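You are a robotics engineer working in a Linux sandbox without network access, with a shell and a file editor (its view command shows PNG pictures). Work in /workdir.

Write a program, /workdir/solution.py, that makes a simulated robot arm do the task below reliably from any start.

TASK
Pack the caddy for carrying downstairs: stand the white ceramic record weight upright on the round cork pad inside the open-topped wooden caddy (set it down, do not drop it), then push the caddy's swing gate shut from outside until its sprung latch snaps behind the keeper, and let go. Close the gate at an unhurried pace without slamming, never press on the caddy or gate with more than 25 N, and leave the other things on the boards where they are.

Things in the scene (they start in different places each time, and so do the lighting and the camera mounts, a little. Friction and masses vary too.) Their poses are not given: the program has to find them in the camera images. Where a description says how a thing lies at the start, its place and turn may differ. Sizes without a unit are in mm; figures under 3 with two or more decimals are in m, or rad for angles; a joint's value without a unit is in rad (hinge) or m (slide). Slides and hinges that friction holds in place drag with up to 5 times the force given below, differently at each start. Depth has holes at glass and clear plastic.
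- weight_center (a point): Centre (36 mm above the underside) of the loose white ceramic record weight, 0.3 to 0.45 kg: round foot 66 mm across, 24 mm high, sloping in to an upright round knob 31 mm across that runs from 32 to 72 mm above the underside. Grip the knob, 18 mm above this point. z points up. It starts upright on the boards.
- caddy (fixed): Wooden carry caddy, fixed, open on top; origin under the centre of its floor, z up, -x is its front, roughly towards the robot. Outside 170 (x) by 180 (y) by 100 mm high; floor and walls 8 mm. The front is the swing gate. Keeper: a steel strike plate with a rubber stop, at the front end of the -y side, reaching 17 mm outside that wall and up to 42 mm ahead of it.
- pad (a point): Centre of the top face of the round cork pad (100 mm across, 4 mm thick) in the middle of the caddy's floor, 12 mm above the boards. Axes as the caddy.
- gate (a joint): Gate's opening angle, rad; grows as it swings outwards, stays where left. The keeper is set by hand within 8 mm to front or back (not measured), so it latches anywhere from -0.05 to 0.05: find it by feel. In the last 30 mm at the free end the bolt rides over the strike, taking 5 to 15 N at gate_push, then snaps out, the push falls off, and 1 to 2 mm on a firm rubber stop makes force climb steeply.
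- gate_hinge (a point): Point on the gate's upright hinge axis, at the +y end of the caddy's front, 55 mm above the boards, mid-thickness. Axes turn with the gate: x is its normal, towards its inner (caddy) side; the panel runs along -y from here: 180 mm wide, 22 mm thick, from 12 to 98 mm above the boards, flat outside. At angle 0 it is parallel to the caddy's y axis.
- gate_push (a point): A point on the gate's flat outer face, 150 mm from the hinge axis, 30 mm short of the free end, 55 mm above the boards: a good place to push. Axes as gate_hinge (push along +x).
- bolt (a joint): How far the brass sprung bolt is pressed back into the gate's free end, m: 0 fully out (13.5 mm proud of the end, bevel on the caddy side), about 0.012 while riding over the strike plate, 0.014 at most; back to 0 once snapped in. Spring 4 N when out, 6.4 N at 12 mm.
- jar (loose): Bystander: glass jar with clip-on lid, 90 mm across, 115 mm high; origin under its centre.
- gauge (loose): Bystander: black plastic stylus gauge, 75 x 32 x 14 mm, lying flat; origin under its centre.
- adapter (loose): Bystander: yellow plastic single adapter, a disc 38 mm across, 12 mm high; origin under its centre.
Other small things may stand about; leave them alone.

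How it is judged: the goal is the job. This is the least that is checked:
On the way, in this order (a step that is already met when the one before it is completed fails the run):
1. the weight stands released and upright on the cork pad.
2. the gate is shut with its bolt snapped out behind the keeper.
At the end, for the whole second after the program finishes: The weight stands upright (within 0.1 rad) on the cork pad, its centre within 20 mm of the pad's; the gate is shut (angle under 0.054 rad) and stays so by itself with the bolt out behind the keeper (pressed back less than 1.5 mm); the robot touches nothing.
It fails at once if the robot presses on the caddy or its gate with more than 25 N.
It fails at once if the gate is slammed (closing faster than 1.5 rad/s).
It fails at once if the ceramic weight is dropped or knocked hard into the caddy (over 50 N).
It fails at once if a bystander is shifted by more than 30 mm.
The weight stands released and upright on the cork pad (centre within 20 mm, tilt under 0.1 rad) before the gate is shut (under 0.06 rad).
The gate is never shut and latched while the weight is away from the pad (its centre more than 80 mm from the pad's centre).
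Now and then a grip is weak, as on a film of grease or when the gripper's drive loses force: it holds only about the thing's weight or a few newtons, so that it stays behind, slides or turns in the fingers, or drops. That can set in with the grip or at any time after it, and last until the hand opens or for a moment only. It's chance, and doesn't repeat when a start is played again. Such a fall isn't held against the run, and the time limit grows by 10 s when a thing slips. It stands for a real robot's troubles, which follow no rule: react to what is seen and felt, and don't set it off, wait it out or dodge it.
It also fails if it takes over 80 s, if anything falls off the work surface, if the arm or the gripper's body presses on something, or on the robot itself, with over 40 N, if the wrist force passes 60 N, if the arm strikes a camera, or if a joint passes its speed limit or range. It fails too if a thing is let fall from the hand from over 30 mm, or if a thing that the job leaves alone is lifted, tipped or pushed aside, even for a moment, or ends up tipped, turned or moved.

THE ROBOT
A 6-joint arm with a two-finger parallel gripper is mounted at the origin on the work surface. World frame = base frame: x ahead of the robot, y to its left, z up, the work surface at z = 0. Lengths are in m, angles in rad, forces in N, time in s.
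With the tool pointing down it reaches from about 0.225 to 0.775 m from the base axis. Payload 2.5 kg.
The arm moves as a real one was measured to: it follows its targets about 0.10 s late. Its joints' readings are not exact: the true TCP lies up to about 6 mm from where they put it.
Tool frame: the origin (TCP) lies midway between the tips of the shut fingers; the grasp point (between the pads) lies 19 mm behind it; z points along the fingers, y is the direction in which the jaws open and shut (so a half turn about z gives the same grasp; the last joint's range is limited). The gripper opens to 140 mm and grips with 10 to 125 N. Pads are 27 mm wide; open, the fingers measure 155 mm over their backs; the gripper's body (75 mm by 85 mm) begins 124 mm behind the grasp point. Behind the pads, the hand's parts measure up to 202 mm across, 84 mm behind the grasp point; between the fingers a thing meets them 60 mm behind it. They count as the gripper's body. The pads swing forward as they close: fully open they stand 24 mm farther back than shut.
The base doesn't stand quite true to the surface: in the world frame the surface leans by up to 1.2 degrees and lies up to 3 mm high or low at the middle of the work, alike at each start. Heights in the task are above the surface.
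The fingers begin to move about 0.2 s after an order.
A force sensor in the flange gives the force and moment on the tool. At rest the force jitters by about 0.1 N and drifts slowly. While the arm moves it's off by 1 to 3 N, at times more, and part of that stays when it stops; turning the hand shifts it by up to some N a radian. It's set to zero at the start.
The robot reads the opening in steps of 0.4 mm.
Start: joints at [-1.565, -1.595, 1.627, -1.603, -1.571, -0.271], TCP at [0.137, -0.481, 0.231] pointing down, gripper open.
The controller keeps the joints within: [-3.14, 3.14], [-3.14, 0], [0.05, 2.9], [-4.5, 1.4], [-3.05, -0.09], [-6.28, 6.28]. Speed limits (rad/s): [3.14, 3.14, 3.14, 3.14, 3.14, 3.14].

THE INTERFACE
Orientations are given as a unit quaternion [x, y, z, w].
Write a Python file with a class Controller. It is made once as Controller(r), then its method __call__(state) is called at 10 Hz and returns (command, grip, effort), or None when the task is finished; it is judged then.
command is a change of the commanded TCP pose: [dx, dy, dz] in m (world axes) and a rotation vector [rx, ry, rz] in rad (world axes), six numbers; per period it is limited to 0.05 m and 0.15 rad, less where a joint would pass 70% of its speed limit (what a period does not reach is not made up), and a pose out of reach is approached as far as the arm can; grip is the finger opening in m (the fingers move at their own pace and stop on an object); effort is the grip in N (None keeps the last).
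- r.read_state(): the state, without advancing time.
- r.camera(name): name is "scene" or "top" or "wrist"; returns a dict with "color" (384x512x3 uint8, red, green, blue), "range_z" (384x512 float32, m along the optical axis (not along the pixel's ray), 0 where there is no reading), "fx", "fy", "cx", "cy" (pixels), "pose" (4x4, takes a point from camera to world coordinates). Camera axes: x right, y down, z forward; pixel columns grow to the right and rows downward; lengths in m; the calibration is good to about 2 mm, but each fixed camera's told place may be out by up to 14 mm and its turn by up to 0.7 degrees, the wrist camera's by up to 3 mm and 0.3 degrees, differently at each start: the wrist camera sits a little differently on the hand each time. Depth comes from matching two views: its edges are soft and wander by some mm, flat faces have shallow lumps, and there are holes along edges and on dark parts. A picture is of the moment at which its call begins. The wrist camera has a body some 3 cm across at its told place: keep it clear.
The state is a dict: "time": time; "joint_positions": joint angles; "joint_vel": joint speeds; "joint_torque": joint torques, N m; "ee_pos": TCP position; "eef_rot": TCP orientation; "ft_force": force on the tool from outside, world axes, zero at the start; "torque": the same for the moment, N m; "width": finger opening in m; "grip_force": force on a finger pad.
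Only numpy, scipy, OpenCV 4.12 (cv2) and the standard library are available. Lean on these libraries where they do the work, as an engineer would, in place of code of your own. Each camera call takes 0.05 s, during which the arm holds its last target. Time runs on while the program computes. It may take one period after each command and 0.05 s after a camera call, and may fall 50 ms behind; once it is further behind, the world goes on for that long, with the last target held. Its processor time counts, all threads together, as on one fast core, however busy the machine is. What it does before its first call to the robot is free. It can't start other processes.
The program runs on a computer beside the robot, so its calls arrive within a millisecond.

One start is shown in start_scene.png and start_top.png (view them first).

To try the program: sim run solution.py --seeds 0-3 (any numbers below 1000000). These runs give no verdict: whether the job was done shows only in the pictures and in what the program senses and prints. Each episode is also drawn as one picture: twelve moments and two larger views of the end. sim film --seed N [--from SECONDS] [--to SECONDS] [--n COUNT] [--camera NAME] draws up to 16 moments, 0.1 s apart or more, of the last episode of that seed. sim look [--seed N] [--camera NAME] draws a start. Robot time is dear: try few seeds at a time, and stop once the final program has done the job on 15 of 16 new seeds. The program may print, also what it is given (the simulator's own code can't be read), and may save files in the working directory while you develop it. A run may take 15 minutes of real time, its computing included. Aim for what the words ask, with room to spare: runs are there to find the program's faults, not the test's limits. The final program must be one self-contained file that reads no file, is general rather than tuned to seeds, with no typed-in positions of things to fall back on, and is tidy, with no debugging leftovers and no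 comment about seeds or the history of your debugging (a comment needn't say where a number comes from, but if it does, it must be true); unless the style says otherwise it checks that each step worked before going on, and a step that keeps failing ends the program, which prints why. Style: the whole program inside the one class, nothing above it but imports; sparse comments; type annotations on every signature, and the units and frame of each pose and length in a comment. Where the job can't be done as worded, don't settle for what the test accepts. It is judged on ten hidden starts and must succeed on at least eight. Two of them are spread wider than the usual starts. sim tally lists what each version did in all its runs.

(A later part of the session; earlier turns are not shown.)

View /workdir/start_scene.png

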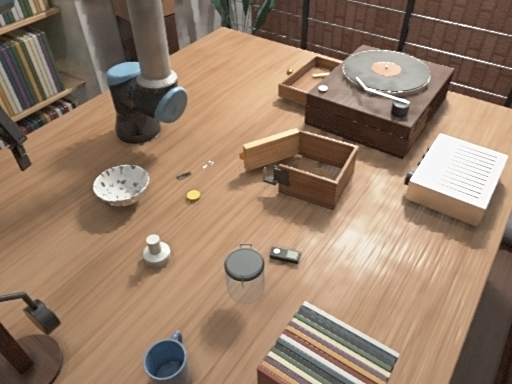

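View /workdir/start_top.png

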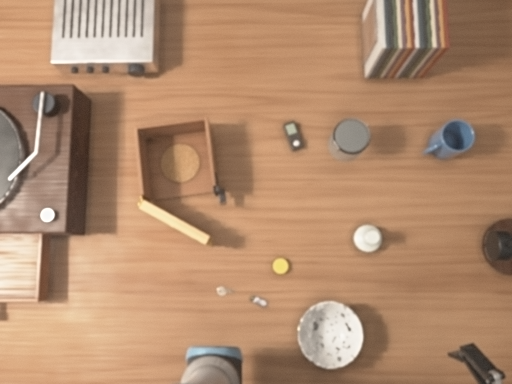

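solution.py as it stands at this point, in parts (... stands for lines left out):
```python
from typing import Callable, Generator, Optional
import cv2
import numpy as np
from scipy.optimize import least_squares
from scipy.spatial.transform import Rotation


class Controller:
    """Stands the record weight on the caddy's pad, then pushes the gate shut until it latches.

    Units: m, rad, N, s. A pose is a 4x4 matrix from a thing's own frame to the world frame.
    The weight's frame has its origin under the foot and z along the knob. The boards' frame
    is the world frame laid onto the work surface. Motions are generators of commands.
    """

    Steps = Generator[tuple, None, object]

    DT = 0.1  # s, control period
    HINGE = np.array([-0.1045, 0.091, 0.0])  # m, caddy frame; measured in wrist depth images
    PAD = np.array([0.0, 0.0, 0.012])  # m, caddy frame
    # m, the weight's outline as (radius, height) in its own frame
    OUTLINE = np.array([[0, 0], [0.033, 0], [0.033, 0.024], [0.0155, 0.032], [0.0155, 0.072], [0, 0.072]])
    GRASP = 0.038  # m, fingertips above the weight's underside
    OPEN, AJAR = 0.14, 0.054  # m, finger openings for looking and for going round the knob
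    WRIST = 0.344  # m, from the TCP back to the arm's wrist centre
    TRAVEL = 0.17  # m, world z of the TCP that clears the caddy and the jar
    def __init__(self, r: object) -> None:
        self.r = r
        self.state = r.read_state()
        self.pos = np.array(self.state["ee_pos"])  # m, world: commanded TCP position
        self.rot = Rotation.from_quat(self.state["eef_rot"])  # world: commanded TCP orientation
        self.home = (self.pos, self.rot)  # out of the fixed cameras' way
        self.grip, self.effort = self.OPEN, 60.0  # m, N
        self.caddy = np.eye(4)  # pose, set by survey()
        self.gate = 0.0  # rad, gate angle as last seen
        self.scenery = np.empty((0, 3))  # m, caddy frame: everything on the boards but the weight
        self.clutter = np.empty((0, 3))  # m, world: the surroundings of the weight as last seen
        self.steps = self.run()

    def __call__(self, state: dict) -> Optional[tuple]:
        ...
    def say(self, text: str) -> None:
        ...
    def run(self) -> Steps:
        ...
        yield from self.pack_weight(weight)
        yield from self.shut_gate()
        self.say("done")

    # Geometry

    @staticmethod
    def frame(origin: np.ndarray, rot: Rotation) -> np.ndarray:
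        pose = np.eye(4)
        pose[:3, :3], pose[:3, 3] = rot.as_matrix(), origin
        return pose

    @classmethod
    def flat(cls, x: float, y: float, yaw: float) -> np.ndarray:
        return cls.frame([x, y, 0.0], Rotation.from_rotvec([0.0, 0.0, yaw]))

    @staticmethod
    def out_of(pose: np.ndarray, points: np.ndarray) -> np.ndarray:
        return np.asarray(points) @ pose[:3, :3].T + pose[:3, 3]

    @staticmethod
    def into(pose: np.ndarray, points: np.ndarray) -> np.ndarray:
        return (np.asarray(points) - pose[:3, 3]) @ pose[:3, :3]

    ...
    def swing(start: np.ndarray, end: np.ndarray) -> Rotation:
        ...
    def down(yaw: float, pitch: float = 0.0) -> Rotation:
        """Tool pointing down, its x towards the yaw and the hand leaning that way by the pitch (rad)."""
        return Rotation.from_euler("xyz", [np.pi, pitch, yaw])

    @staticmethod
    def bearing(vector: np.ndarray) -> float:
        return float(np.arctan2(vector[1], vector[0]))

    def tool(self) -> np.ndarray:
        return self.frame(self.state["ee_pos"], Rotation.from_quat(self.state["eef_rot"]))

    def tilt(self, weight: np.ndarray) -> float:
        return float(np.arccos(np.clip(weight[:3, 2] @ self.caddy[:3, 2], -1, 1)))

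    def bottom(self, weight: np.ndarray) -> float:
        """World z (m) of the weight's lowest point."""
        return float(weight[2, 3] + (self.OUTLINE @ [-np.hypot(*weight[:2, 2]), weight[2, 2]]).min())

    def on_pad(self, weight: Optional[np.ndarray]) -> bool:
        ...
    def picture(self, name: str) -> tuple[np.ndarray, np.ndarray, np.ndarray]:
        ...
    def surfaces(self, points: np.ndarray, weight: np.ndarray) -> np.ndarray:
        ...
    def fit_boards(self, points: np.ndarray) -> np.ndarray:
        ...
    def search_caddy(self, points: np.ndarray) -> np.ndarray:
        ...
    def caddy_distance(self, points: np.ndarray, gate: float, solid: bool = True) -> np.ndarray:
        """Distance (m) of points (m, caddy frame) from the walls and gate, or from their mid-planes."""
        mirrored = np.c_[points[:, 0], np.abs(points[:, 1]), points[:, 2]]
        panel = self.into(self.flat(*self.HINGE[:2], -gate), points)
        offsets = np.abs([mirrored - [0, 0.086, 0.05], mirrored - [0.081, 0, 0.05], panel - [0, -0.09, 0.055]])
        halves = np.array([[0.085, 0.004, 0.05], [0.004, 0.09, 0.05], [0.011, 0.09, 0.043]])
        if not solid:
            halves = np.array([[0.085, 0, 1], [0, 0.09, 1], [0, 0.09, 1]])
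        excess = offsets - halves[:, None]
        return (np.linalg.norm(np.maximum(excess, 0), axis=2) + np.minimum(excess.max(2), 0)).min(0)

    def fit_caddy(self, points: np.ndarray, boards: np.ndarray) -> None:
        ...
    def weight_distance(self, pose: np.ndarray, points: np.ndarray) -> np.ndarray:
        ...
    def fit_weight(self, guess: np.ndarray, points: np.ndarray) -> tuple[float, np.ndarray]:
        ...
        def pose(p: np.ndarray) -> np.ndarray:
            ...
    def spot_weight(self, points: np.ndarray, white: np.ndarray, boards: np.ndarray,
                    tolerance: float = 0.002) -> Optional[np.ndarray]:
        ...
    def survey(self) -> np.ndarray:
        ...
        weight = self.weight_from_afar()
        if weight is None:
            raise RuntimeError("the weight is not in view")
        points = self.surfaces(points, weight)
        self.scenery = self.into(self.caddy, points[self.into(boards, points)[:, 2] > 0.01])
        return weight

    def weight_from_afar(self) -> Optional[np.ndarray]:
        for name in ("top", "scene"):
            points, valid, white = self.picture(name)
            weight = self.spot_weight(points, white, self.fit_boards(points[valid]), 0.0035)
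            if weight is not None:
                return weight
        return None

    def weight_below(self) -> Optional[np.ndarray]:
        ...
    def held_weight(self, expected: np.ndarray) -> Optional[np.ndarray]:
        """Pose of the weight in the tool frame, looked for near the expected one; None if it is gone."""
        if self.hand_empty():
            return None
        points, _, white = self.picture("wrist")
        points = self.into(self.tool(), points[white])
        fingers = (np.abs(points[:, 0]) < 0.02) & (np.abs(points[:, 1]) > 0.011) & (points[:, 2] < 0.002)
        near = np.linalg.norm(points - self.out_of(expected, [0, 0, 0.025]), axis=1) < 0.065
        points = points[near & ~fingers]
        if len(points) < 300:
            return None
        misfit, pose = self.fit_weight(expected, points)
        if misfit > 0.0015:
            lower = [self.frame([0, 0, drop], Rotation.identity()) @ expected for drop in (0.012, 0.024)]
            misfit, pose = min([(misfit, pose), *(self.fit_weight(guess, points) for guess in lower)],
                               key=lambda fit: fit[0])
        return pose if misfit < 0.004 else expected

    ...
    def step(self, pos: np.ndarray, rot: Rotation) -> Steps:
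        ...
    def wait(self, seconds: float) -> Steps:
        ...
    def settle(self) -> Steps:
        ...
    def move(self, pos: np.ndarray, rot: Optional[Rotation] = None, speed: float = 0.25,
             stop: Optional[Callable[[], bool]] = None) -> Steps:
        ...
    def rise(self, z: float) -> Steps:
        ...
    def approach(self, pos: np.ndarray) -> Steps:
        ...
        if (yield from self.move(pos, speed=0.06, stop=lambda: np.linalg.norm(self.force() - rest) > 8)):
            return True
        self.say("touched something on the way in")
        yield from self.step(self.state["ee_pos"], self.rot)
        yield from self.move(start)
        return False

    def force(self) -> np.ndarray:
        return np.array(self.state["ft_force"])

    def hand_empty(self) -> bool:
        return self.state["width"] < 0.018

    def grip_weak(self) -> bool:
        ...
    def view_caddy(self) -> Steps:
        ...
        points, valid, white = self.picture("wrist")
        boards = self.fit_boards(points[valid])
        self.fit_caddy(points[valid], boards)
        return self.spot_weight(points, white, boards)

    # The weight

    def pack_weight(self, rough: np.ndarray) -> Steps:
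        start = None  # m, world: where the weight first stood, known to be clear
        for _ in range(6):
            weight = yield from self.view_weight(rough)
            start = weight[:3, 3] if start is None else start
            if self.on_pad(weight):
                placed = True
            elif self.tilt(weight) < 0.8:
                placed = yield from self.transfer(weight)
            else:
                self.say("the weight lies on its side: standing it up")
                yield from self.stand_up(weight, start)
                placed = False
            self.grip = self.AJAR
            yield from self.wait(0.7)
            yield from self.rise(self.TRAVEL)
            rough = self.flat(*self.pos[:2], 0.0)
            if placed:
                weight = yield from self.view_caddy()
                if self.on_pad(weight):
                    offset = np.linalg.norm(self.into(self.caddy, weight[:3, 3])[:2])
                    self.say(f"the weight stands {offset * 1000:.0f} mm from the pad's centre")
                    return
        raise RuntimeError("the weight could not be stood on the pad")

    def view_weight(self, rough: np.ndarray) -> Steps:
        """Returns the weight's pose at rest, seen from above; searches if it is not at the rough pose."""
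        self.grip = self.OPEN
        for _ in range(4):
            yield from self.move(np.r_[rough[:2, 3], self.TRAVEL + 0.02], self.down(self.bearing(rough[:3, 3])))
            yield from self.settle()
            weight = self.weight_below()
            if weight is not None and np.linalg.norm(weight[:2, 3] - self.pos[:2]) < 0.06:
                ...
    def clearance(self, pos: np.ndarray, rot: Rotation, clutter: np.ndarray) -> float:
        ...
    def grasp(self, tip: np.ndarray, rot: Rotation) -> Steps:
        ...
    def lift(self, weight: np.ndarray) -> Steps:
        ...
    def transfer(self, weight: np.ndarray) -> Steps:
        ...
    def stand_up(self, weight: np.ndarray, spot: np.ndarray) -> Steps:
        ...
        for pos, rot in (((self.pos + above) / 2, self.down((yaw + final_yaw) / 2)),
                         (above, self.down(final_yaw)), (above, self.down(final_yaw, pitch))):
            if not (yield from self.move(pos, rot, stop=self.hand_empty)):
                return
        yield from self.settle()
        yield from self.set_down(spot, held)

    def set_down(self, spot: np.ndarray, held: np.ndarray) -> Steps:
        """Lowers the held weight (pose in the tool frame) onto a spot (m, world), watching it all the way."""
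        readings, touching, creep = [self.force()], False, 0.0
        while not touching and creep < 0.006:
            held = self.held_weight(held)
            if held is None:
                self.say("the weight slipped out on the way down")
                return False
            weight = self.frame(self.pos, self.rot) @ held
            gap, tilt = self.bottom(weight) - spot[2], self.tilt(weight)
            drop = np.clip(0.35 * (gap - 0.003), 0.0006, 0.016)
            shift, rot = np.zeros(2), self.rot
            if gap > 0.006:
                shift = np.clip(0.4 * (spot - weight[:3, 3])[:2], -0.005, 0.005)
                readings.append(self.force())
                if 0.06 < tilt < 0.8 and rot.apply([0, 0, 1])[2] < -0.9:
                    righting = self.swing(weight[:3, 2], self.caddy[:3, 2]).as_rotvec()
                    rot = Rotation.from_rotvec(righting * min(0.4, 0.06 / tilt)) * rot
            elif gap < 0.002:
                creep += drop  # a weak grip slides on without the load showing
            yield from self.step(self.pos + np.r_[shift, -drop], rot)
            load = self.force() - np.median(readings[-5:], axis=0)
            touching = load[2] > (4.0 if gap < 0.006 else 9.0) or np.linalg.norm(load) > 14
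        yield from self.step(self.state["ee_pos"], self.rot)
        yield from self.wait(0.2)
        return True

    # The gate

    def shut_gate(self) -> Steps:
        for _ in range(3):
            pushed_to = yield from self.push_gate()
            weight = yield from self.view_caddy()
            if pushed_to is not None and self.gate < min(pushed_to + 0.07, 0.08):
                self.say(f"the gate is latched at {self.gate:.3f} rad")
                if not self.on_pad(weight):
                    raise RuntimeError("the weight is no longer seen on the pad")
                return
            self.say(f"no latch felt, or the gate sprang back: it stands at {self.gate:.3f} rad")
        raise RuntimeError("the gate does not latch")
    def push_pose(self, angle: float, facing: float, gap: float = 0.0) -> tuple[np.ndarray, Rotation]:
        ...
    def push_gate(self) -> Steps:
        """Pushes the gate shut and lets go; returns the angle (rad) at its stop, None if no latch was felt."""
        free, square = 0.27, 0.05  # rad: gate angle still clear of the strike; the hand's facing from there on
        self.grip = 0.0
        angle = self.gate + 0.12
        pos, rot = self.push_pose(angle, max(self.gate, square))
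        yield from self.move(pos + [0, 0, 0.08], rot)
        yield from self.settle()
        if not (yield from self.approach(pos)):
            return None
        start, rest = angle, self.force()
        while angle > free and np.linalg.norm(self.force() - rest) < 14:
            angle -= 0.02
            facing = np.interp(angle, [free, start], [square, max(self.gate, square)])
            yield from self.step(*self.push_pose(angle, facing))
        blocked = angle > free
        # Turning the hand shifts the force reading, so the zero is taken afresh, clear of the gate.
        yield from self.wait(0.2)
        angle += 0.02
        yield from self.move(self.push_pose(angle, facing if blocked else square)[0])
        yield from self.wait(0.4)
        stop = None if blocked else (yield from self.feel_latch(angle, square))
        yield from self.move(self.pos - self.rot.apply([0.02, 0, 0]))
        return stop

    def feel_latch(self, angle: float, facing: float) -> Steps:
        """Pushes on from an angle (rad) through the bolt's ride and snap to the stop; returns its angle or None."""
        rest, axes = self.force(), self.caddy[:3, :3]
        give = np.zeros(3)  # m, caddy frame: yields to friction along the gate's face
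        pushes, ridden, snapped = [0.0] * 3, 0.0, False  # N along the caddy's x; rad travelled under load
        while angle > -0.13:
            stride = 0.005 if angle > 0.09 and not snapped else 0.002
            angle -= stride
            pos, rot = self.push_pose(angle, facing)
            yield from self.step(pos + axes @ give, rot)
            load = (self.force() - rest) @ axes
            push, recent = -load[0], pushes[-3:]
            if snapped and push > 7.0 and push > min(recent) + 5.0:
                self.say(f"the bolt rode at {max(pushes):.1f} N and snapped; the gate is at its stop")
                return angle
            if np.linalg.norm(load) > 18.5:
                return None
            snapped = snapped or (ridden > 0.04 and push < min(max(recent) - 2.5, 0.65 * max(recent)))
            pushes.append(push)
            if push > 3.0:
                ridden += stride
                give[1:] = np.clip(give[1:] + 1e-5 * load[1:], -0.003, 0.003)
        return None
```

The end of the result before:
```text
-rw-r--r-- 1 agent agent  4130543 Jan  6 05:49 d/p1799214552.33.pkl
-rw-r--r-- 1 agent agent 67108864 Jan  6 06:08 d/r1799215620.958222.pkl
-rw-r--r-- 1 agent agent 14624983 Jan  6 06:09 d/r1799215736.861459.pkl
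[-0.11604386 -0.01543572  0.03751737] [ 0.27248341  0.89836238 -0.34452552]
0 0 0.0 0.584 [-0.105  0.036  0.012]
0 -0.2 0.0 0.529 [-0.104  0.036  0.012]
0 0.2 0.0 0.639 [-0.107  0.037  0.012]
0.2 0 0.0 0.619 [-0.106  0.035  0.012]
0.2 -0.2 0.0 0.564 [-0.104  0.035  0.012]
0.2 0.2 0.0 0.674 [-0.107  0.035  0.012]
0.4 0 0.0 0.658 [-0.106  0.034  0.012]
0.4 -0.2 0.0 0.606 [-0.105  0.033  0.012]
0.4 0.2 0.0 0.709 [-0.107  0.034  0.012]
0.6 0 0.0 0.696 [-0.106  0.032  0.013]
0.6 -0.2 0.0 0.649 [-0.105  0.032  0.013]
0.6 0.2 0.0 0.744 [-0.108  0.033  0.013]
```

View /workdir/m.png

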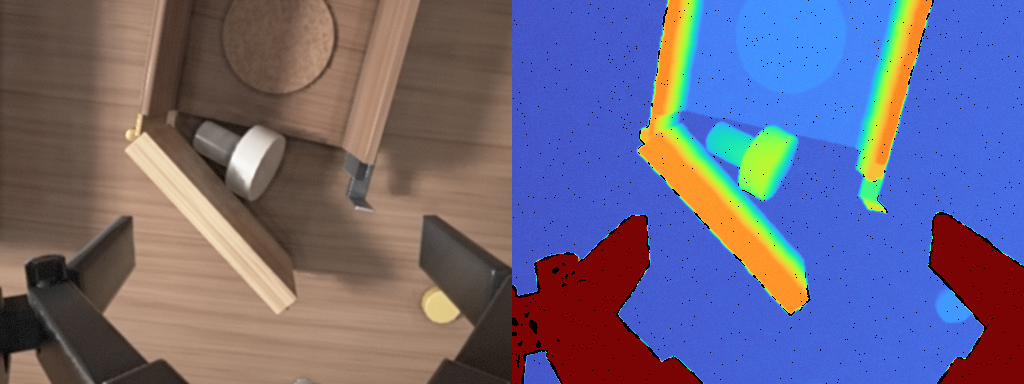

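```bash
cd /workdir; rm -f d/r*.pkl; cat > edit.py <<'E'
s=open('solution.py').read()
def rep(a,b):
    global s
    assert s.count(a)==1,a
    s=s.replace(a,b)
def between(a,b,new):
    global s
    i=s.index(a); j=s.index(b,i); s=s[:i]+new+s[j:]
rep('''        if len(points) < 300:
            return None
''','''        if len(points) < 300:
            return expected
''')
rep('''"""Pose of the weight in the tool frame, looked for near the expected one; None if it is gone."""''',
    '''"""Pose of the weight in the tool frame: the expected one if not clearly seen, None if it is gone."""''')
between("    def set_down","    # The gate",'''    def set_down(self, spot: np.ndarray, held: np.ndarray) -> Steps:
        """Lowers the held weight (pose in the tool frame) onto a spot (m, world); False if it is lost."""
        readings, creep = [self.force()], 0.0  # N, world; m
        while creep < 0.008:
            held = self.held_weight(held)
            if held is None:
                self.say("the weight slipped out on the way down")
                return False
            weight = self.frame(self.pos, self.rot) @ held
            gap, tilt = self.bottom(weight) - spot[2], self.tilt(weight)
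            drop = np.clip(0.35 * (gap - 0.003), 0.0006, 0.016)
            shift, rot = np.zeros(2), self.rot
            if gap > 0.006:
                shift = np.clip(0.4 * (spot - weight[:3, 3])[:2], -0.005, 0.005)
                readings.append(self.force())
                if 0.06 < tilt < 0.8 and rot.apply([0, 0, 1])[2] < -0.9:
                    righting = self.swing(weight[:3, 2], self.caddy[:3, 2]).as_rotvec()
                    rot = Rotation.from_rotvec(righting * min(0.4, 0.06 / tilt)) * rot
            elif gap < 0.002:
                creep += drop  # a weak grip slides on without the load showing
            yield from self.step(self.pos + np.r_[shift, -drop], rot)
            rest = np.median(readings[-5:], axis=0)
            load = self.force() - rest
            if load[2] > (4.0 if gap < 0.006 else 8.0) or np.linalg.norm(load) > 14:
                yield from self.step(self.state["ee_pos"], self.rot)
                yield from self.wait(0.3)
                if gap < 0.003 or (self.force() - rest)[2] > 2.5:
                    break
                creep += 0.001
        else:
            if gap > 0.006:
                raise RuntimeError("something keeps the weight from being set down")
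        return True

''')
between("        blocked = angle > free","    def feel_latch",'''        stop = None
        if angle <= free:
            # Turning the hand shifts the force reading, so the zero is taken afresh, clear of the gate.
            angle += 0.02
            yield from self.wait(0.2)
            yield from self.move(*self.push_pose(angle, square))
            yield from self.wait(0.4)
            stop = yield from self.feel_latch(angle, square)
        yield from self.move(self.pos - self.rot.apply([0.02, 0, 0]))
        return stop

''')
rep('''            facing = np.interp(angle, [free, start], [square, max(self.gate, square)])
            yield from self.step(*self.push_pose(angle, facing))
''','''            yield from self.step(*self.push_pose(angle, np.interp(angle, [free, start], [square, facing])))
''')
rep('''        angle = self.gate + 0.12
        pos, rot = self.push_pose(angle, max(self.gate, square))
''','''        angle, facing = self.gate + 0.12, max(self.gate, square)
        pos, rot = self.push_pose(angle, facing)
''')
rep('''    The weight's frame has its origin under the foot and z along the knob. The boards' frame
    is the world frame laid onto the work surface. Motions are generators of commands.
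''','''    The weight's frame has its origin under the foot and z along the knob. The boards' frame
    is the world frame laid onto the work surface. The caddy and tool frames are the task's.
    Motions are generators of commands; what their docstrings say they return is their value.
''')
rep('''    def frame(origin: np.ndarray, rot: Rotation) -> np.ndarray:
''','''    def frame(origin: np.ndarray, rot: Rotation) -> np.ndarray:
        """Pose from an origin (m) and an orientation, both in the parent frame."""
''')
rep('''yaw: float) -> np.ndarray:
        return cls''','''yaw: float) -> np.ndarray:
        """Pose at x, y (m) in the parent frame's ground plane, turned by a yaw (rad)."""
        return cls''')
rep('''        return np.asarray(points) @ pose''','''        """Points (m) from the pose's own frame into its parent frame."""
        return np.asarray(points) @ pose''')
rep('''        return (np.asarray(points) - pose''','''        """Points (m) from the parent frame into the pose's own frame."""
        return (np.asarray(points) - pose''')
rep('''    def tool(self) -> np.ndarray:
''','''    def tool(self) -> np.ndarray:
        """Measured pose of the TCP."""
''')
rep('''    def tilt(self, weight: np.ndarray) -> float:
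''','''    def tilt(self, weight: np.ndarray) -> float:
        """Angle (rad) of a weight's pose from upright."""
''')
rep('''    def weight_from_afar(self) -> Optional[np.ndarray]:
''','''    def weight_from_afar(self) -> Optional[np.ndarray]:
        """The weight's rough pose as the fixed cameras see it."""
''')
rep('''rough: np.ndarray) -> Steps:
        start =''','''rough: np.ndarray) -> Steps:
        """Gets the weight from its rough pose onto the pad, starting afresh after any slip."""
        start =''')
rep("(self.pos, self.rot)  # out of the fixed cameras' way","(self.pos, self.rot)  # m, world: a TCP pose out of the fixed cameras' way")
rep('''    def force(self) -> np.ndarray:
        return np.array(self.state["ft_force"])''','''    def force(self) -> np.ndarray:
        return np.array(self.state["ft_force"])  # N, world''')
rep('''        halves = np.array([[0.085, 0.004''','''        # m, half sizes of the side walls, the back wall and the gate
        halves = np.array([[0.085, 0.004''')
open('solution.py','w').write(s)
E
python3 edit.py; cat solution.py; python3 -m pyflakes solution.py; awk 'length>120' solution.py
mk(){ (cat solution.py tail.py; sed "s/COND/$2/; s/= N;/= $3;/; s/, W,/, $4,/" inj.py) > $1; }
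mk devA.py "p[2]>.15 and p[1]>-.2" 3 0.04; sim run devA.py --seeds 8-10
```

```text
from typing import Callable, Generator, Optional

import cv2
import numpy as np
from scipy.optimize import least_squares
from scipy.spatial.transform import Rotation


class Controller:
    """Stands the record weight on the caddy's pad, then pushes the gate shut until it latches.

    Units: m, rad, N, s. A pose is a 4x4 matrix from a thing's own frame to the world frame.
    The weight's frame has its origin under the foot and z along the knob. The boards' frame
    is the world frame laid onto the work surface. The caddy and tool frames are the task's.
    Motions are generators of commands; what their docstrings say they return is their value.
    """

    Steps = Generator[tuple, None, object]

    DT = 0.1  # s, control period
    HINGE = np.array([-0.1045, 0.091, 0.0])  # m, caddy frame; measured in wrist depth images
    PAD = np.array([0.0, 0.0, 0.012])  # m, caddy frame
    # m, the weight's outline as (radius, height) in its own frame
    OUTLINE = np.array([[0, 0], [0.033, 0], [0.033, 0.024], [0.0155, 0.032], [0.0155, 0.072], [0, 0.072]])
    GRASP = 0.038  # m, fingertips above the weight's underside
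    OPEN, AJAR = 0.14, 0.054  # m, finger openings for looking and for going round the knob
    WRIST = 0.344  # m, from the TCP back to the arm's wrist centre
    TRAVEL = 0.17  # m, world z of the TCP that clears the caddy and the jar

    def __init__(self, r: object) -> None:
        self.r = r
        self.state = r.read_state()
        self.pos = np.array(self.state["ee_pos"])  # m, world: commanded TCP position
        self.rot = Rotation.from_quat(self.state["eef_rot"])  # world: commanded TCP orientation
        self.home = (self.pos, self.rot)  # m, world: a TCP pose out of the fixed cameras' way
        self.grip, self.effort = self.OPEN, 60.0  # m, N
        self.caddy = np.eye(4)  # pose, set by survey()
        self.gate = 0.0  # rad, gate angle as last seen
        self.scenery = np.empty((0, 3))  # m, caddy frame: everything on the boards but the weight
        self.clutter = np.empty((0, 3))  # m, world: the surroundings of the weight as last seen
        self.steps = self.run()

    def __call__(self, state: dict) -> Optional[tuple]:
        self.state = state
        try:
            return next(self.steps, None)
        except RuntimeError as reason:
            self.say(f"giving up: {reason}")
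            return None

    def say(self, text: str) -> None:
        print(f"{self.state['time']:5.1f} s  {text}")

    def run(self) -> Steps:
        weight = self.survey()
        yield from self.view_caddy()
        yield from self.pack_weight(weight)
        yield from self.shut_gate()
        self.say("done")

    # Geometry

    @staticmethod
    def frame(origin: np.ndarray, rot: Rotation) -> np.ndarray:
        """Pose from an origin (m) and an orientation, both in the parent frame."""
        pose = np.eye(4)
        pose[:3, :3], pose[:3, 3] = rot.as_matrix(), origin
        return pose

    @classmethod
    def flat(cls, x: float, y: float, yaw: float) -> np.ndarray:
        """Pose at x, y (m) in the parent frame's ground plane, turned by a yaw (rad)."""
        return cls.frame([x, y, 0.0], Rotation.from_rotvec([0.0, 0.0, yaw]))

    @staticmethod
    def out_of(pose: np.ndarray, points: np.ndarray) -> np.ndarray:
        """Points (m) from the pose's own frame into its parent frame."""
        return np.asarray(points) @ pose[:3, :3].T + pose[:3, 3]

    @staticmethod
    def into(pose: np.ndarray, points: np.ndarray) -> np.ndarray:
        """Points (m) from the parent frame into the pose's own frame."""
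        return (np.asarray(points) - pose[:3, 3]) @ pose[:3, :3]

    @staticmethod
    def swing(start: np.ndarray, end: np.ndarray) -> Rotation:
        return Rotation.align_vectors([end], [start])[0]

    @staticmethod
    def down(yaw: float, pitch: float = 0.0) -> Rotation:
        """Tool pointing down, its x towards the yaw and the hand leaning that way by the pitch (rad)."""
        return Rotation.from_euler("xyz", [np.pi, pitch, yaw])

    @staticmethod
    def bearing(vector: np.ndarray) -> float:
        return float(np.arctan2(vector[1], vector[0]))

    def tool(self) -> np.ndarray:
        """Measured pose of the TCP."""
        return self.frame(self.state["ee_pos"], Rotation.from_quat(self.state["eef_rot"]))

    def tilt(self, weight: np.ndarray) -> float:
        """Angle (rad) of a weight's pose from upright."""
        return float(np.arccos(np.clip(weight[:3, 2] @ self.caddy[:3, 2], -1, 1)))

    def bottom(self, weight: np.ndarray) -> float:
        """World z (m) of the weight's lowest point."""
        return float(weight[2, 3] + (self.OUTLINE @ [-np.hypot(*weight[:2, 2]), weight[2, 2]]).min())

    def on_pad(self, weight: Optional[np.ndarray]) -> bool:
        return (weight is not None and self.tilt(weight) < 0.07
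                and np.linalg.norm(self.into(self.caddy, weight[:3, 3]) - self.PAD) < 0.012)

    # Vision

    def picture(self, name: str) -> tuple[np.ndarray, np.ndarray, np.ndarray]:
        """Per pixel: the point (m, world), whether it has depth, whether it is white."""
        self.state = self.r.read_state()
        cam = self.r.camera(name)
        pose, valid = cam["pose"], cam["range_z"] > 0
        v, u = np.indices(valid.shape)
        rays = np.dstack([(u - cam["cx"]) / cam["fx"], (v - cam["cy"]) / cam["fy"], np.ones(valid.shape)])
        # Holes may be the glass jar: they are put at the height of its lid.
        depth = np.where(valid, cam["range_z"], (0.115 - pose[2, 3]) / np.minimum(rays @ pose[2, :3], -0.01))
        hsv = cv2.cvtColor(cam["color"], cv2.COLOR_RGB2HSV)
        white = valid & (hsv[..., 1] < 70) & (hsv[..., 2] > 95)
        return self.out_of(pose, rays * depth[..., None]), valid, white

    def surfaces(self, points: np.ndarray, weight: np.ndarray) -> np.ndarray:
        """A picture's points (m, world), thinned, without stray edge pixels, the hand and the weight."""
        spread = cv2.morphologyEx(np.float32(points[..., 2]), cv2.MORPH_GRADIENT, np.ones((3, 3)))
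        points = points[spread < 0.03][::7]
        local = self.into(self.tool(), points)
        points = points[(local[:, 2] > 0.02) | (np.linalg.norm(local[:, :2], axis=1) > 0.2)]
        near = np.linalg.norm(points - weight[:3, 3], axis=1) < 0.1
        return np.r_[points[~near], points[near][self.weight_distance(weight, points[near]) > 0.015]]

    def fit_boards(self, points: np.ndarray) -> np.ndarray:
        """Pose of the boards from points (m, world), by RANSAC."""
        points = points[::41]
        points = points[np.abs(points[:, 2]) < 0.05]
        if len(points) < 100:
            raise RuntimeError("the boards are not in view")
        design = np.c_[points[:, :2], np.ones(len(points))]
        picks = np.random.default_rng(0).integers(len(points), size=(80, 3))
        planes = (np.linalg.pinv(design[picks]) @ points[picks, 2:])[..., 0]
        plane = planes[(np.abs(planes @ design.T - points[:, 2]) < 0.002).sum(1).argmax()]
        for _ in range(3):
            near = np.abs(design @ plane - points[:, 2]) < 0.003
            plane = np.linalg.lstsq(design[near], points[near, 2], rcond=None)[0]
        return self.frame([0.0, 0.0, plane[2]], Rotation.from_rotvec([plane[1], -plane[0], 0.0]))

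    def search_caddy(self, points: np.ndarray) -> np.ndarray:
        """Rough caddy pose in the boards' frame: three walls round an empty floor in points (m, boards)."""
        cell, size, corner = 0.004, 360, np.array([-0.3, -0.72])  # m, cells, m (boards)
        index = np.floor((points[:, :2] - corner) / cell).astype(int)
        inside = ((index >= 0) & (index < size)).all(1)
        rim, tall = np.zeros((2, size, size), np.float32)
        rim[tuple(index[inside & (np.abs(points[:, 2] - 0.098) < 0.012)].T)] = 1
        tall[tuple(index[inside & (points[:, 2] > 0.04)].T)] = 1
        rim = cv2.GaussianBlur(cv2.dilate(rim, np.ones((3, 3))), (3, 3), 0)
        gx, gy = np.mgrid[-32:33, -32:33] * cell
        best = (0.0, 0.0, 0.0, 0.0)
        for yaw in np.radians(np.arange(-75, 76, 5)):
            x, y = gx * np.cos(yaw) + gy * np.sin(yaw), np.abs(gy * np.cos(yaw) - gx * np.sin(yaw))
            walls = (np.abs(x) < 0.085) & (y < 0.09) & ((x > 0.077) | (y > 0.082))
            floor = (np.abs(x) < 0.06) & (y < 0.065)
            score = (cv2.filter2D(rim, -1, np.float32(walls / walls.sum()))
                     - cv2.filter2D(tall, -1, np.float32(floor / floor.sum())))
            _, peak, _, (col, row) = cv2.minMaxLoc(score)
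            best = max(best, (peak, *(corner + (np.array([row, col]) + 0.5) * cell), yaw))
        if best[0] < 0.6:
            raise RuntimeError("the caddy is not in view")
        return self.flat(*best[1:])

    def caddy_distance(self, points: np.ndarray, gate: float, solid: bool = True) -> np.ndarray:
        """Distance (m) of points (m, caddy frame) from the walls and gate, or from their mid-planes."""
        mirrored = np.c_[points[:, 0], np.abs(points[:, 1]), points[:, 2]]
        panel = self.into(self.flat(*self.HINGE[:2], -gate), points)
        offsets = np.abs([mirrored - [0, 0.086, 0.05], mirrored - [0.081, 0, 0.05], panel - [0, -0.09, 0.055]])
        # m, half sizes of the side walls, the back wall and the gate
        halves = np.array([[0.085, 0.004, 0.05], [0.004, 0.09, 0.05], [0.011, 0.09, 0.043]])
        if not solid:
            halves = np.array([[0.085, 0, 1], [0, 0.09, 1], [0, 0.09, 1]])
        excess = offsets - halves[:, None]
        return (np.linalg.norm(np.maximum(excess, 0), axis=2) + np.minimum(excess.max(2), 0)).min(0)

    def fit_caddy(self, points: np.ndarray, boards: np.ndarray) -> None:
        """Refines the caddy's pose and the gate's angle on points (m, world)."""
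        rough = np.linalg.inv(boards) @ self.caddy
        rough = boards @ self.flat(rough[0, 3], rough[1, 3], self.bearing(rough[:3, 0]))
        local = self.into(rough, points)
        walls = np.abs(local[:, :2]).max(1) < 0.125
        sweep = np.linalg.norm((local - self.HINGE)[:, :2], axis=1) < 0.2
        local = local[(walls | sweep) & (local[:, 2] > 0.03) & (local[:, 2] < 0.108)]
        local = local[::1 + len(local) // 2500]
        rim = local[local[:, 2] > 0.093]
        if len(rim) < 100:
            raise RuntimeError("the caddy's rim is not in view")
        gate = min(np.arange(-0.1, 2.0, 0.05),
                   key=lambda angle: np.minimum(self.caddy_distance(rim, angle, False), 0.03).sum())
        guess = [0.0, 0.0, 0.0, gate]
        for cloud, solid, scale in ((rim, False, 0.008), (local, True, 0.002)):
            fit = least_squares(lambda p: self.caddy_distance(self.into(self.flat(*p[:3]), cloud), p[3], solid),
                                guess, loss="cauchy", f_scale=scale, x_scale=[1, 1, 10, 10], max_nfev=25)
            guess = fit.x
        if np.median(np.abs(fit.fun)) > 0.004:
            raise RuntimeError("what is seen does not fit the caddy")
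        self.caddy, self.gate = rough @ self.flat(*guess[:3]), float(guess[3])

    def weight_distance(self, pose: np.ndarray, points: np.ndarray) -> np.ndarray:
        """Distance (m) of points (m, world) from the surface of a weight at the pose."""
        local = self.into(pose, points)
        offset = np.c_[np.hypot(local[:, 0], local[:, 1]), local[:, 2]][:, None] - self.OUTLINE[:-1]
        edges = np.diff(self.OUTLINE, axis=0)
        along = np.clip((offset * edges).sum(2) / (edges ** 2).sum(1), 0, 1)
        return np.linalg.norm(offset - along[..., None] * edges, axis=2).min(1)

    def fit_weight(self, guess: np.ndarray, points: np.ndarray) -> tuple[float, np.ndarray]:
        """Mean misfit (m) and pose of the weight on points (m, world), starting from a pose."""
        points = points[::1 + len(points) // 400]

        def pose(p: np.ndarray) -> np.ndarray:
            return guess @ self.frame(p[:3], Rotation.from_rotvec([p[3], p[4], 0.0]))

        fit = least_squares(lambda p: self.weight_distance(pose(p), points), np.zeros(5),
                            loss="soft_l1", f_scale=0.0015, x_scale=[1, 1, 1, 30, 30], max_nfev=25)
        return float(np.minimum(fit.fun, 0.008).mean()), pose(fit.x)

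    def spot_weight(self, points: np.ndarray, white: np.ndarray, boards: np.ndarray,
                    tolerance: float = 0.002) -> Optional[np.ndarray]:
        """Pose of the white blob that fits the weight, standing or lying, best and within a tolerance (m)."""
        height = self.into(boards, points)[..., 2]
        mask = white & (height > 0.016) & (height < 0.095)
        mask[mask] = self.caddy_distance(self.into(self.caddy, points[mask]), self.gate) > 0.004
        _, labels, stats, _ = cv2.connectedComponentsWithStats(np.uint8(mask))
        best = (tolerance, None)
        for label in 1 + np.flatnonzero(stats[1:, cv2.CC_STAT_AREA] > 150):
            blob = points[labels == label]
            low, high = np.percentile(self.into(boards, blob), [2, 98], axis=0)
            if not (0.04 < (high - low)[:2].min() and (high - low)[:2].max() < 0.1 and high[2] > 0.055):
                continue
            x, y = (low + high)[:2] / 2
            fits = [self.fit_weight(boards @ self.frame([x, y, high[2] - 0.072], Rotation.identity()), blob)]
            if fits[0][0] > 0.7 * tolerance or self.tilt(fits[0][1]) > 0.3:
                lying = self.frame([-0.03, 0.0, high[2] - 0.033], Rotation.from_euler("y", np.pi / 2))
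                fits += [self.fit_weight(boards @ self.flat(x, y, yaw) @ lying, blob)
                         for yaw in np.arange(8) * np.pi / 4]
            best = min([best, *fits], key=lambda fit: fit[0])
        return best[1]

    def survey(self) -> np.ndarray:
        """Finds the caddy roughly from overhead and returns the weight's rough pose."""
        points, valid, _ = self.picture("top")
        boards = self.fit_boards(points[valid])
        self.caddy = boards @ self.search_caddy(self.into(boards, points[valid]))
        self.fit_caddy(points[valid], boards)
        weight = self.weight_from_afar()
        if weight is None:
            raise RuntimeError("the weight is not in view")
        points = self.surfaces(points, weight)
        self.scenery = self.into(self.caddy, points[self.into(boards, points)[:, 2] > 0.01])
        return weight

    def weight_from_afar(self) -> Optional[np.ndarray]:
        """The weight's rough pose as the fixed cameras see it."""
        for name in ("top", "scene"):
            points, valid, white = self.picture(name)
            weight = self.spot_weight(points, white, self.fit_boards(points[valid]), 0.0035)
            if weight is not None:
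                return weight
        return None

    def weight_below(self) -> Optional[np.ndarray]:
        """The weight's pose as the wrist camera sees it; notes the clutter round it."""
        points, valid, white = self.picture("wrist")
        weight = self.spot_weight(points, white, self.fit_boards(points[valid]))
< truncated lines 278-386 >
            yield from self.wait(0.7)
            yield from self.rise(self.TRAVEL)
            rough = self.flat(*self.pos[:2], 0.0)
            if placed:
                weight = yield from self.view_caddy()
                if self.on_pad(weight):
                    offset = np.linalg.norm(self.into(self.caddy, weight[:3, 3])[:2])
                    self.say(f"the weight stands {offset * 1000:.0f} mm from the pad's centre")
                    return
        raise RuntimeError("the weight could not be stood on the pad")

    def view_weight(self, rough: np.ndarray) -> Steps:
        """Returns the weight's pose at rest, seen from above; searches if it is not at the rough pose."""
        self.grip = self.OPEN
        for _ in range(4):
            yield from self.move(np.r_[rough[:2, 3], self.TRAVEL + 0.02], self.down(self.bearing(rough[:3, 3])))
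            yield from self.settle()
            weight = self.weight_below()
            if weight is not None and np.linalg.norm(weight[:2, 3] - self.pos[:2]) < 0.06:
                yield from self.wait(0.2)
                again = self.weight_below()
                if again is not None and np.linalg.norm(again[:3, 3] - weight[:3, 3]) < 0.003:
                    return again
            rough = self.weight_from_afar() if weight is None else weight
            if rough is None:
                yield from self.move(*self.home)
                rough = self.weight_from_afar()
            if rough is None:
                break
        raise RuntimeError("the weight cannot be found at rest")

    def clearance(self, pos: np.ndarray, rot: Rotation, clutter: np.ndarray) -> float:
        """Room (m, at most 0.03) between clutter and the ajar hand at a TCP pose (all m, world)."""
        local = self.into(self.frame(pos, rot), clutter)
        # m, tool frame, as (centre z, half sizes): fingers, their links, body with camera, wrist
        boxes = ((-0.025, [0.014, self.AJAR / 2 + 0.01, 0.025]), (-0.1, [0.018, self.AJAR / 2 + 0.032, 0.05]),
                 (-0.17, [0.04, 0.045, 0.03]), (-0.22, [0.09, 0.045, 0.03]), (-0.33, [0.065, 0.18, 0.08]))
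        return min(np.linalg.norm(np.maximum(np.abs(local - [0, 0, z]) - half, 0), axis=1).min(initial=0.03)
                   for z, half in boxes)

    def grasp(self, tip: np.ndarray, rot: Rotation) -> Steps:
        """Shuts the fingers on the knob at a TCP pose (m, world); False unless they hold it firmly."""
        room = self.clearance(tip, rot, self.clutter)
        if room < 0.002:
            raise RuntimeError("there is no room for the fingers round the knob")
        self.grip = self.AJAR
        ready = tip - rot.apply([0, 0, 0.06])
        if room < 0.025 or (rot * self.rot.inv()).magnitude() > 0.1:
            yield from self.move(tip - rot.apply([0, 0, 0.14]), rot)
            yield from self.settle()
        yield from self.move(ready, rot)
        yield from self.wait(0.2)
        if not (yield from self.approach(tip)):
            return False
        self.grip = 0.0
        yield from self.wait(1.0)
        if self.grip_weak() or self.state["width"] > 0.04:
            self.say("no firm grip on the knob")
            return False
        return True

    def lift(self, weight: np.ndarray) -> Steps:
        """Lifts the gripped weight; returns its pose in the tool frame, or None if it slipped."""
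        held = np.linalg.inv(self.tool()) @ weight
        for z in (self.pos[2] + 0.015, self.TRAVEL):
            yield from self.move(np.r_[self.pos[:2], z], stop=self.grip_weak)
            yield from self.wait(0.2)
            seen = self.held_weight(held)
            if seen is None:
                self.say("the weight slipped out on the way up")
                return None
            slide = np.linalg.norm(self.out_of(seen - held, [0, 0, 0.056])[[0, 2]])
            if self.grip_weak() or slide > 0.006:
                self.say("the grip is giving way: putting the weight back")
                yield from self.set_down(np.r_[weight[:2, 3], self.bottom(weight)], seen)
                return None
        return seen

    def transfer(self, weight: np.ndarray) -> Steps:
        """Takes the standing weight to the pad; False if it was lost or put back on the way."""
        tip = self.out_of(weight, [0, 0, self.GRASP])
        lean = self.swing([0, 0, 1], weight[:3, 2])
        turns = np.linspace(-np.pi / 2, np.pi / 2, 13)
        rots = [lean * self.down(self.bearing(tip) + turn) for turn in turns]
        scores = [self.clearance(tip, rot, self.clutter) - 0.002 * abs(turn) for rot, turn in zip(rots, turns)]
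        if not (yield from self.grasp(tip, rots[np.argmax(scores)])):
            return False
        held = yield from self.lift(weight)
        if held is None:
            return False
        pad = self.out_of(self.caddy, self.PAD)
        rot = self.down(self.bearing(self.caddy[:3, 0]))
        if not (yield from self.move(np.r_[pad[:2], self.TRAVEL], rot, stop=self.hand_empty)):
            self.say("the weight slipped out on the way over")
            return False
        yield from self.wait(0.3)
        return (yield from self.set_down(pad, held))

    def stand_up(self, weight: np.ndarray, spot: np.ndarray) -> Steps:
        """Grips the lying weight leaning over its knob, leans the other way and sets it on a spot (m, world)."""
        axis, knob = weight[:3, 2], self.out_of(weight, [0, 0, 0.056])
        side = 1.0 if axis[:2] @ knob[:2] > 0 else -1.0  # +1: the tool's x points to the knob's end
        yaw = self.bearing(side * axis)
        grips = []
        for pitch in (0.0, 0.2, 0.4, 0.6):
            for roll in (0.0, -0.2, 0.2):
                rot = Rotation.from_rotvec(roll * axis) * self.down(yaw, side * pitch)
                tip = knob + rot.apply([0, 0, 0.007])
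                if 0.3 < np.linalg.norm((tip - rot.apply([0, 0, self.WRIST]))[:2]) < 0.74:
                    room = min(self.clearance(tip, rot, self.clutter), 0.006)
                    grips.append((room + 0.003 * (pitch - abs(roll)), tip, rot))
        if not grips or not (yield from self.grasp(*max(grips, key=lambda grip: grip[0])[1:])):
            return
        held = yield from self.lift(weight)
        if held is None:
            return
        # What the hand's lean cannot make up is left to the weight, which rights itself from 0.95 rad.
        pitch = -side * min(np.arccos(-held[2, 2]), 1.2)
        scenery, stands = self.out_of(self.caddy, self.scenery), []
        for turn in np.linspace(-2.2, 2.2, 23):
            rot = self.down(self.bearing(spot) + turn, pitch)
            tip = spot + [0, 0, 0.055]
            wrist = (tip - rot.apply([0, 0, self.WRIST]))[:2]
            # Pointing away from the base would swing the arm's wrist down onto the boards.
            if 0.32 < np.linalg.norm(wrist) < 0.72 and (tip[:2] - wrist) @ wrist < 0.01:
                stands.append((self.clearance(tip, rot, scenery) - 0.002 * abs(turn), self.bearing(spot) + turn))
        room, final_yaw = max(stands, default=(0.0, 0.0))
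        if room < 0.005:
            yield from self.set_down(np.r_[weight[:2, 3], self.bottom(weight)], held)
            raise RuntimeError("there is no room to stand the weight up")
        above = np.r_[spot[:2], self.TRAVEL + 0.02]
        for pos, rot in (((self.pos + above) / 2, self.down((yaw + final_yaw) / 2)),
                         (above, self.down(final_yaw)), (above, self.down(final_yaw, pitch))):
            if not (yield from self.move(pos, rot, stop=self.hand_empty)):
                return
        yield from self.settle()
        yield from self.set_down(spot, held)

    def set_down(self, spot: np.ndarray, held: np.ndarray) -> Steps:
        """Lowers the held weight (pose in the tool frame) onto a spot (m, world); False if it is lost."""
        readings, creep = [self.force()], 0.0  # N, world; m
        while creep < 0.008:
            held = self.held_weight(held)
            if held is None:
                self.say("the weight slipped out on the way down")
                return False
            weight = self.frame(self.pos, self.rot) @ held
            gap, tilt = self.bottom(weight) - spot[2], self.tilt(weight)
            drop = np.clip(0.35 * (gap - 0.003), 0.0006, 0.016)
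            shift, rot = np.zeros(2), self.rot
            if gap > 0.006:
                shift = np.clip(0.4 * (spot - weight[:3, 3])[:2], -0.005, 0.005)
                readings.append(self.force())
                if 0.06 < tilt < 0.8 and rot.apply([0, 0, 1])[2] < -0.9:
                    righting = self.swing(weight[:3, 2], self.caddy[:3, 2]).as_rotvec()
                    rot = Rotation.from_rotvec(righting * min(0.4, 0.06 / tilt)) * rot
            elif gap < 0.002:
                creep += drop  # a weak grip slides on without the load showing
            yield from self.step(self.pos + np.r_[shift, -drop], rot)
            rest = np.median(readings[-5:], axis=0)
            load = self.force() - rest
            if load[2] > (4.0 if gap < 0.006 else 8.0) or np.linalg.norm(load) > 14:
                yield from self.step(self.state["ee_pos"], self.rot)
                yield from self.wait(0.3)
                if gap < 0.003 or (self.force() - rest)[2] > 2.5:
                    break
                creep += 0.001
        else:
            if gap > 0.006:
                raise RuntimeError("something keeps the weight from being set down")
        return True

    # The gate

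    def shut_gate(self) -> Steps:
        for _ in range(3):
            pushed_to = yield from self.push_gate()
            weight = yield from self.view_caddy()
            if pushed_to is not None and self.gate < min(pushed_to + 0.07, 0.08):
                self.say(f"the gate is latched at {self.gate:.3f} rad")
                if not self.on_pad(weight):
                    raise RuntimeError("the weight is no longer seen on the pad")
                return
            self.say(f"no latch felt, or the gate sprang back: it stands at {self.gate:.3f} rad")
        raise RuntimeError("the gate does not latch")

    def push_pose(self, angle: float, facing: float, gap: float = 0.0) -> tuple[np.ndarray, Rotation]:
        """TCP pose (m, world) a gap (m) off the gate at an angle, the hand square to another (rad)."""
        panel = self.caddy @ self.flat(*self.HINGE[:2], -angle)
        # The hand leans back so that only the edge of the shut fingertips touches.
        rot = Rotation.from_matrix(self.caddy[:3, :3]) * self.down(-facing, -0.2)
        return self.out_of(panel, [-0.011 - gap, -0.15, 0.055]) - rot.apply([0.0135, 0, 0]), rot

    def push_gate(self) -> Steps:
        """Pushes the gate shut and lets go; returns the angle (rad) at its stop, None if no latch was felt."""
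        free, square = 0.27, 0.05  # rad: gate angle still clear of the strike; the hand's facing from there on
        self.grip = 0.0
        angle, facing = self.gate + 0.12, max(self.gate, square)
        pos, rot = self.push_pose(angle, facing)
        yield from self.move(pos + [0, 0, 0.08], rot)
        yield from self.settle()
        if not (yield from self.approach(pos)):
            return None
        start, rest = angle, self.force()
        while angle > free and np.linalg.norm(self.force() - rest) < 14:
            angle -= 0.02
            yield from self.step(*self.push_pose(angle, np.interp(angle, [free, start], [square, facing])))
        stop = None
        if angle <= free:
            # Turning the hand shifts the force reading, so the zero is taken afresh, clear of the gate.
            angle += 0.02
            yield from self.wait(0.2)
            yield from self.move(*self.push_pose(angle, square))
            yield from self.wait(0.4)
            stop = yield from self.feel_latch(angle, square)
        yield from self.move(self.pos - self.rot.apply([0.02, 0, 0]))
        return stop

    def feel_latch(self, angle: float, facing: float) -> Steps:
        """Pushes on from an angle (rad) through the bolt's ride and snap to the stop; returns its angle or None."""
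        rest, axes = self.force(), self.caddy[:3, :3]
        give = np.zeros(3)  # m, caddy frame: yields to friction along the gate's face
        pushes, ridden, snapped = [0.0] * 3, 0.0, False  # N along the caddy's x; rad travelled under load
        while angle > -0.13:
            stride = 0.005 if angle > 0.09 and not snapped else 0.002
            angle -= stride
            pos, rot = self.push_pose(angle, facing)
            yield from self.step(pos + axes @ give, rot)
            load = (self.force() - rest) @ axes
            push, recent = -load[0], pushes[-3:]
            if snapped and push > 7.0 and push > min(recent) + 5.0:
                self.say(f"the bolt rode at {max(pushes):.1f} N and snapped; the gate is at its stop")
                return angle
            if np.linalg.norm(load) > 18.5:
                return None
            snapped = snapped or (ridden > 0.04 and push < min(max(recent) - 2.5, 0.65 * max(recent)))
            pushes.append(push)
            if push > 3.0:
                ridden += stride
                give[1:] = np.clip(give[1:] + 1e-5 * load[1:], -0.003, 0.003)
        return None
seed 8: ran (48.78 s, 1.03 s of it while the program computed)
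  peaks (forces smoothed over 0.04 s; joint_speed as a share of its limit): {'wrist_N': 9.9, 'joint_speed': 0.4}
  printed:
    INJECT 13.0 [-0.147 -0.179  0.17 ]
     13.6 s  the weight slipped out on the way over
     29.3 s  the weight stands 1 mm from the pad's centre
     44.8 s  the bolt rode at 9.6 N and snapped; the gate is at its stop
     47.3 s  the gate is latched at -0.027 rad
     47.3 s  done
    /workdir/d/r1799215836.626083.pkl
seed 9: ran (72.68 s, 3.62 s of it while the program computed)
  peaks (forces smoothed over 0.04 s; joint_speed as a share of its limit): {'wrist_N': 9.15, 'joint_speed': 0.44}
  printed:
      8.7 s  no firm grip on the knob
    INJECT 16.5167 [-0.154 -0.185  0.169]
     17.1 s  the weight slipped out on the way over
     21.2 s  the weight lies on its side: standing it up
     54.5 s  the weight stands 1 mm from the pad's centre
     68.7 s  the bolt rode at 9.1 N and snapped; the gate is at its stop
     71.2 s  the gate is latched at -0.012 rad
     71.2 s  done
    /workdir/d/r1799215836.545519.pkl
seed 10: ran (17.87 s, 1.72 s of it while the program computed)
  peaks (forces smoothed over 0.04 s; joint_speed as a share of its limit): {'wrist_N': 9.67, 'joint_speed': 0.29}
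  printed:
    INJECT 11.975 [-0.109 -0.198  0.171]
     12.6 s  the weight slipped out on the way over
     16.3 s  the weight lies on its side: standing it up
     16.3 s  giving up: there is no room for the fingers round the knob
    /workdir/d/r1799215836.531491.pkl
seed 8 drawn, picture: /workdir/pics/film_28_8.png
seed 9 drawn, picture: /workdir/pics/film_28_9.png
seed 10 drawn, picture: /workdir/pics/film_28_10.png
3 run
```

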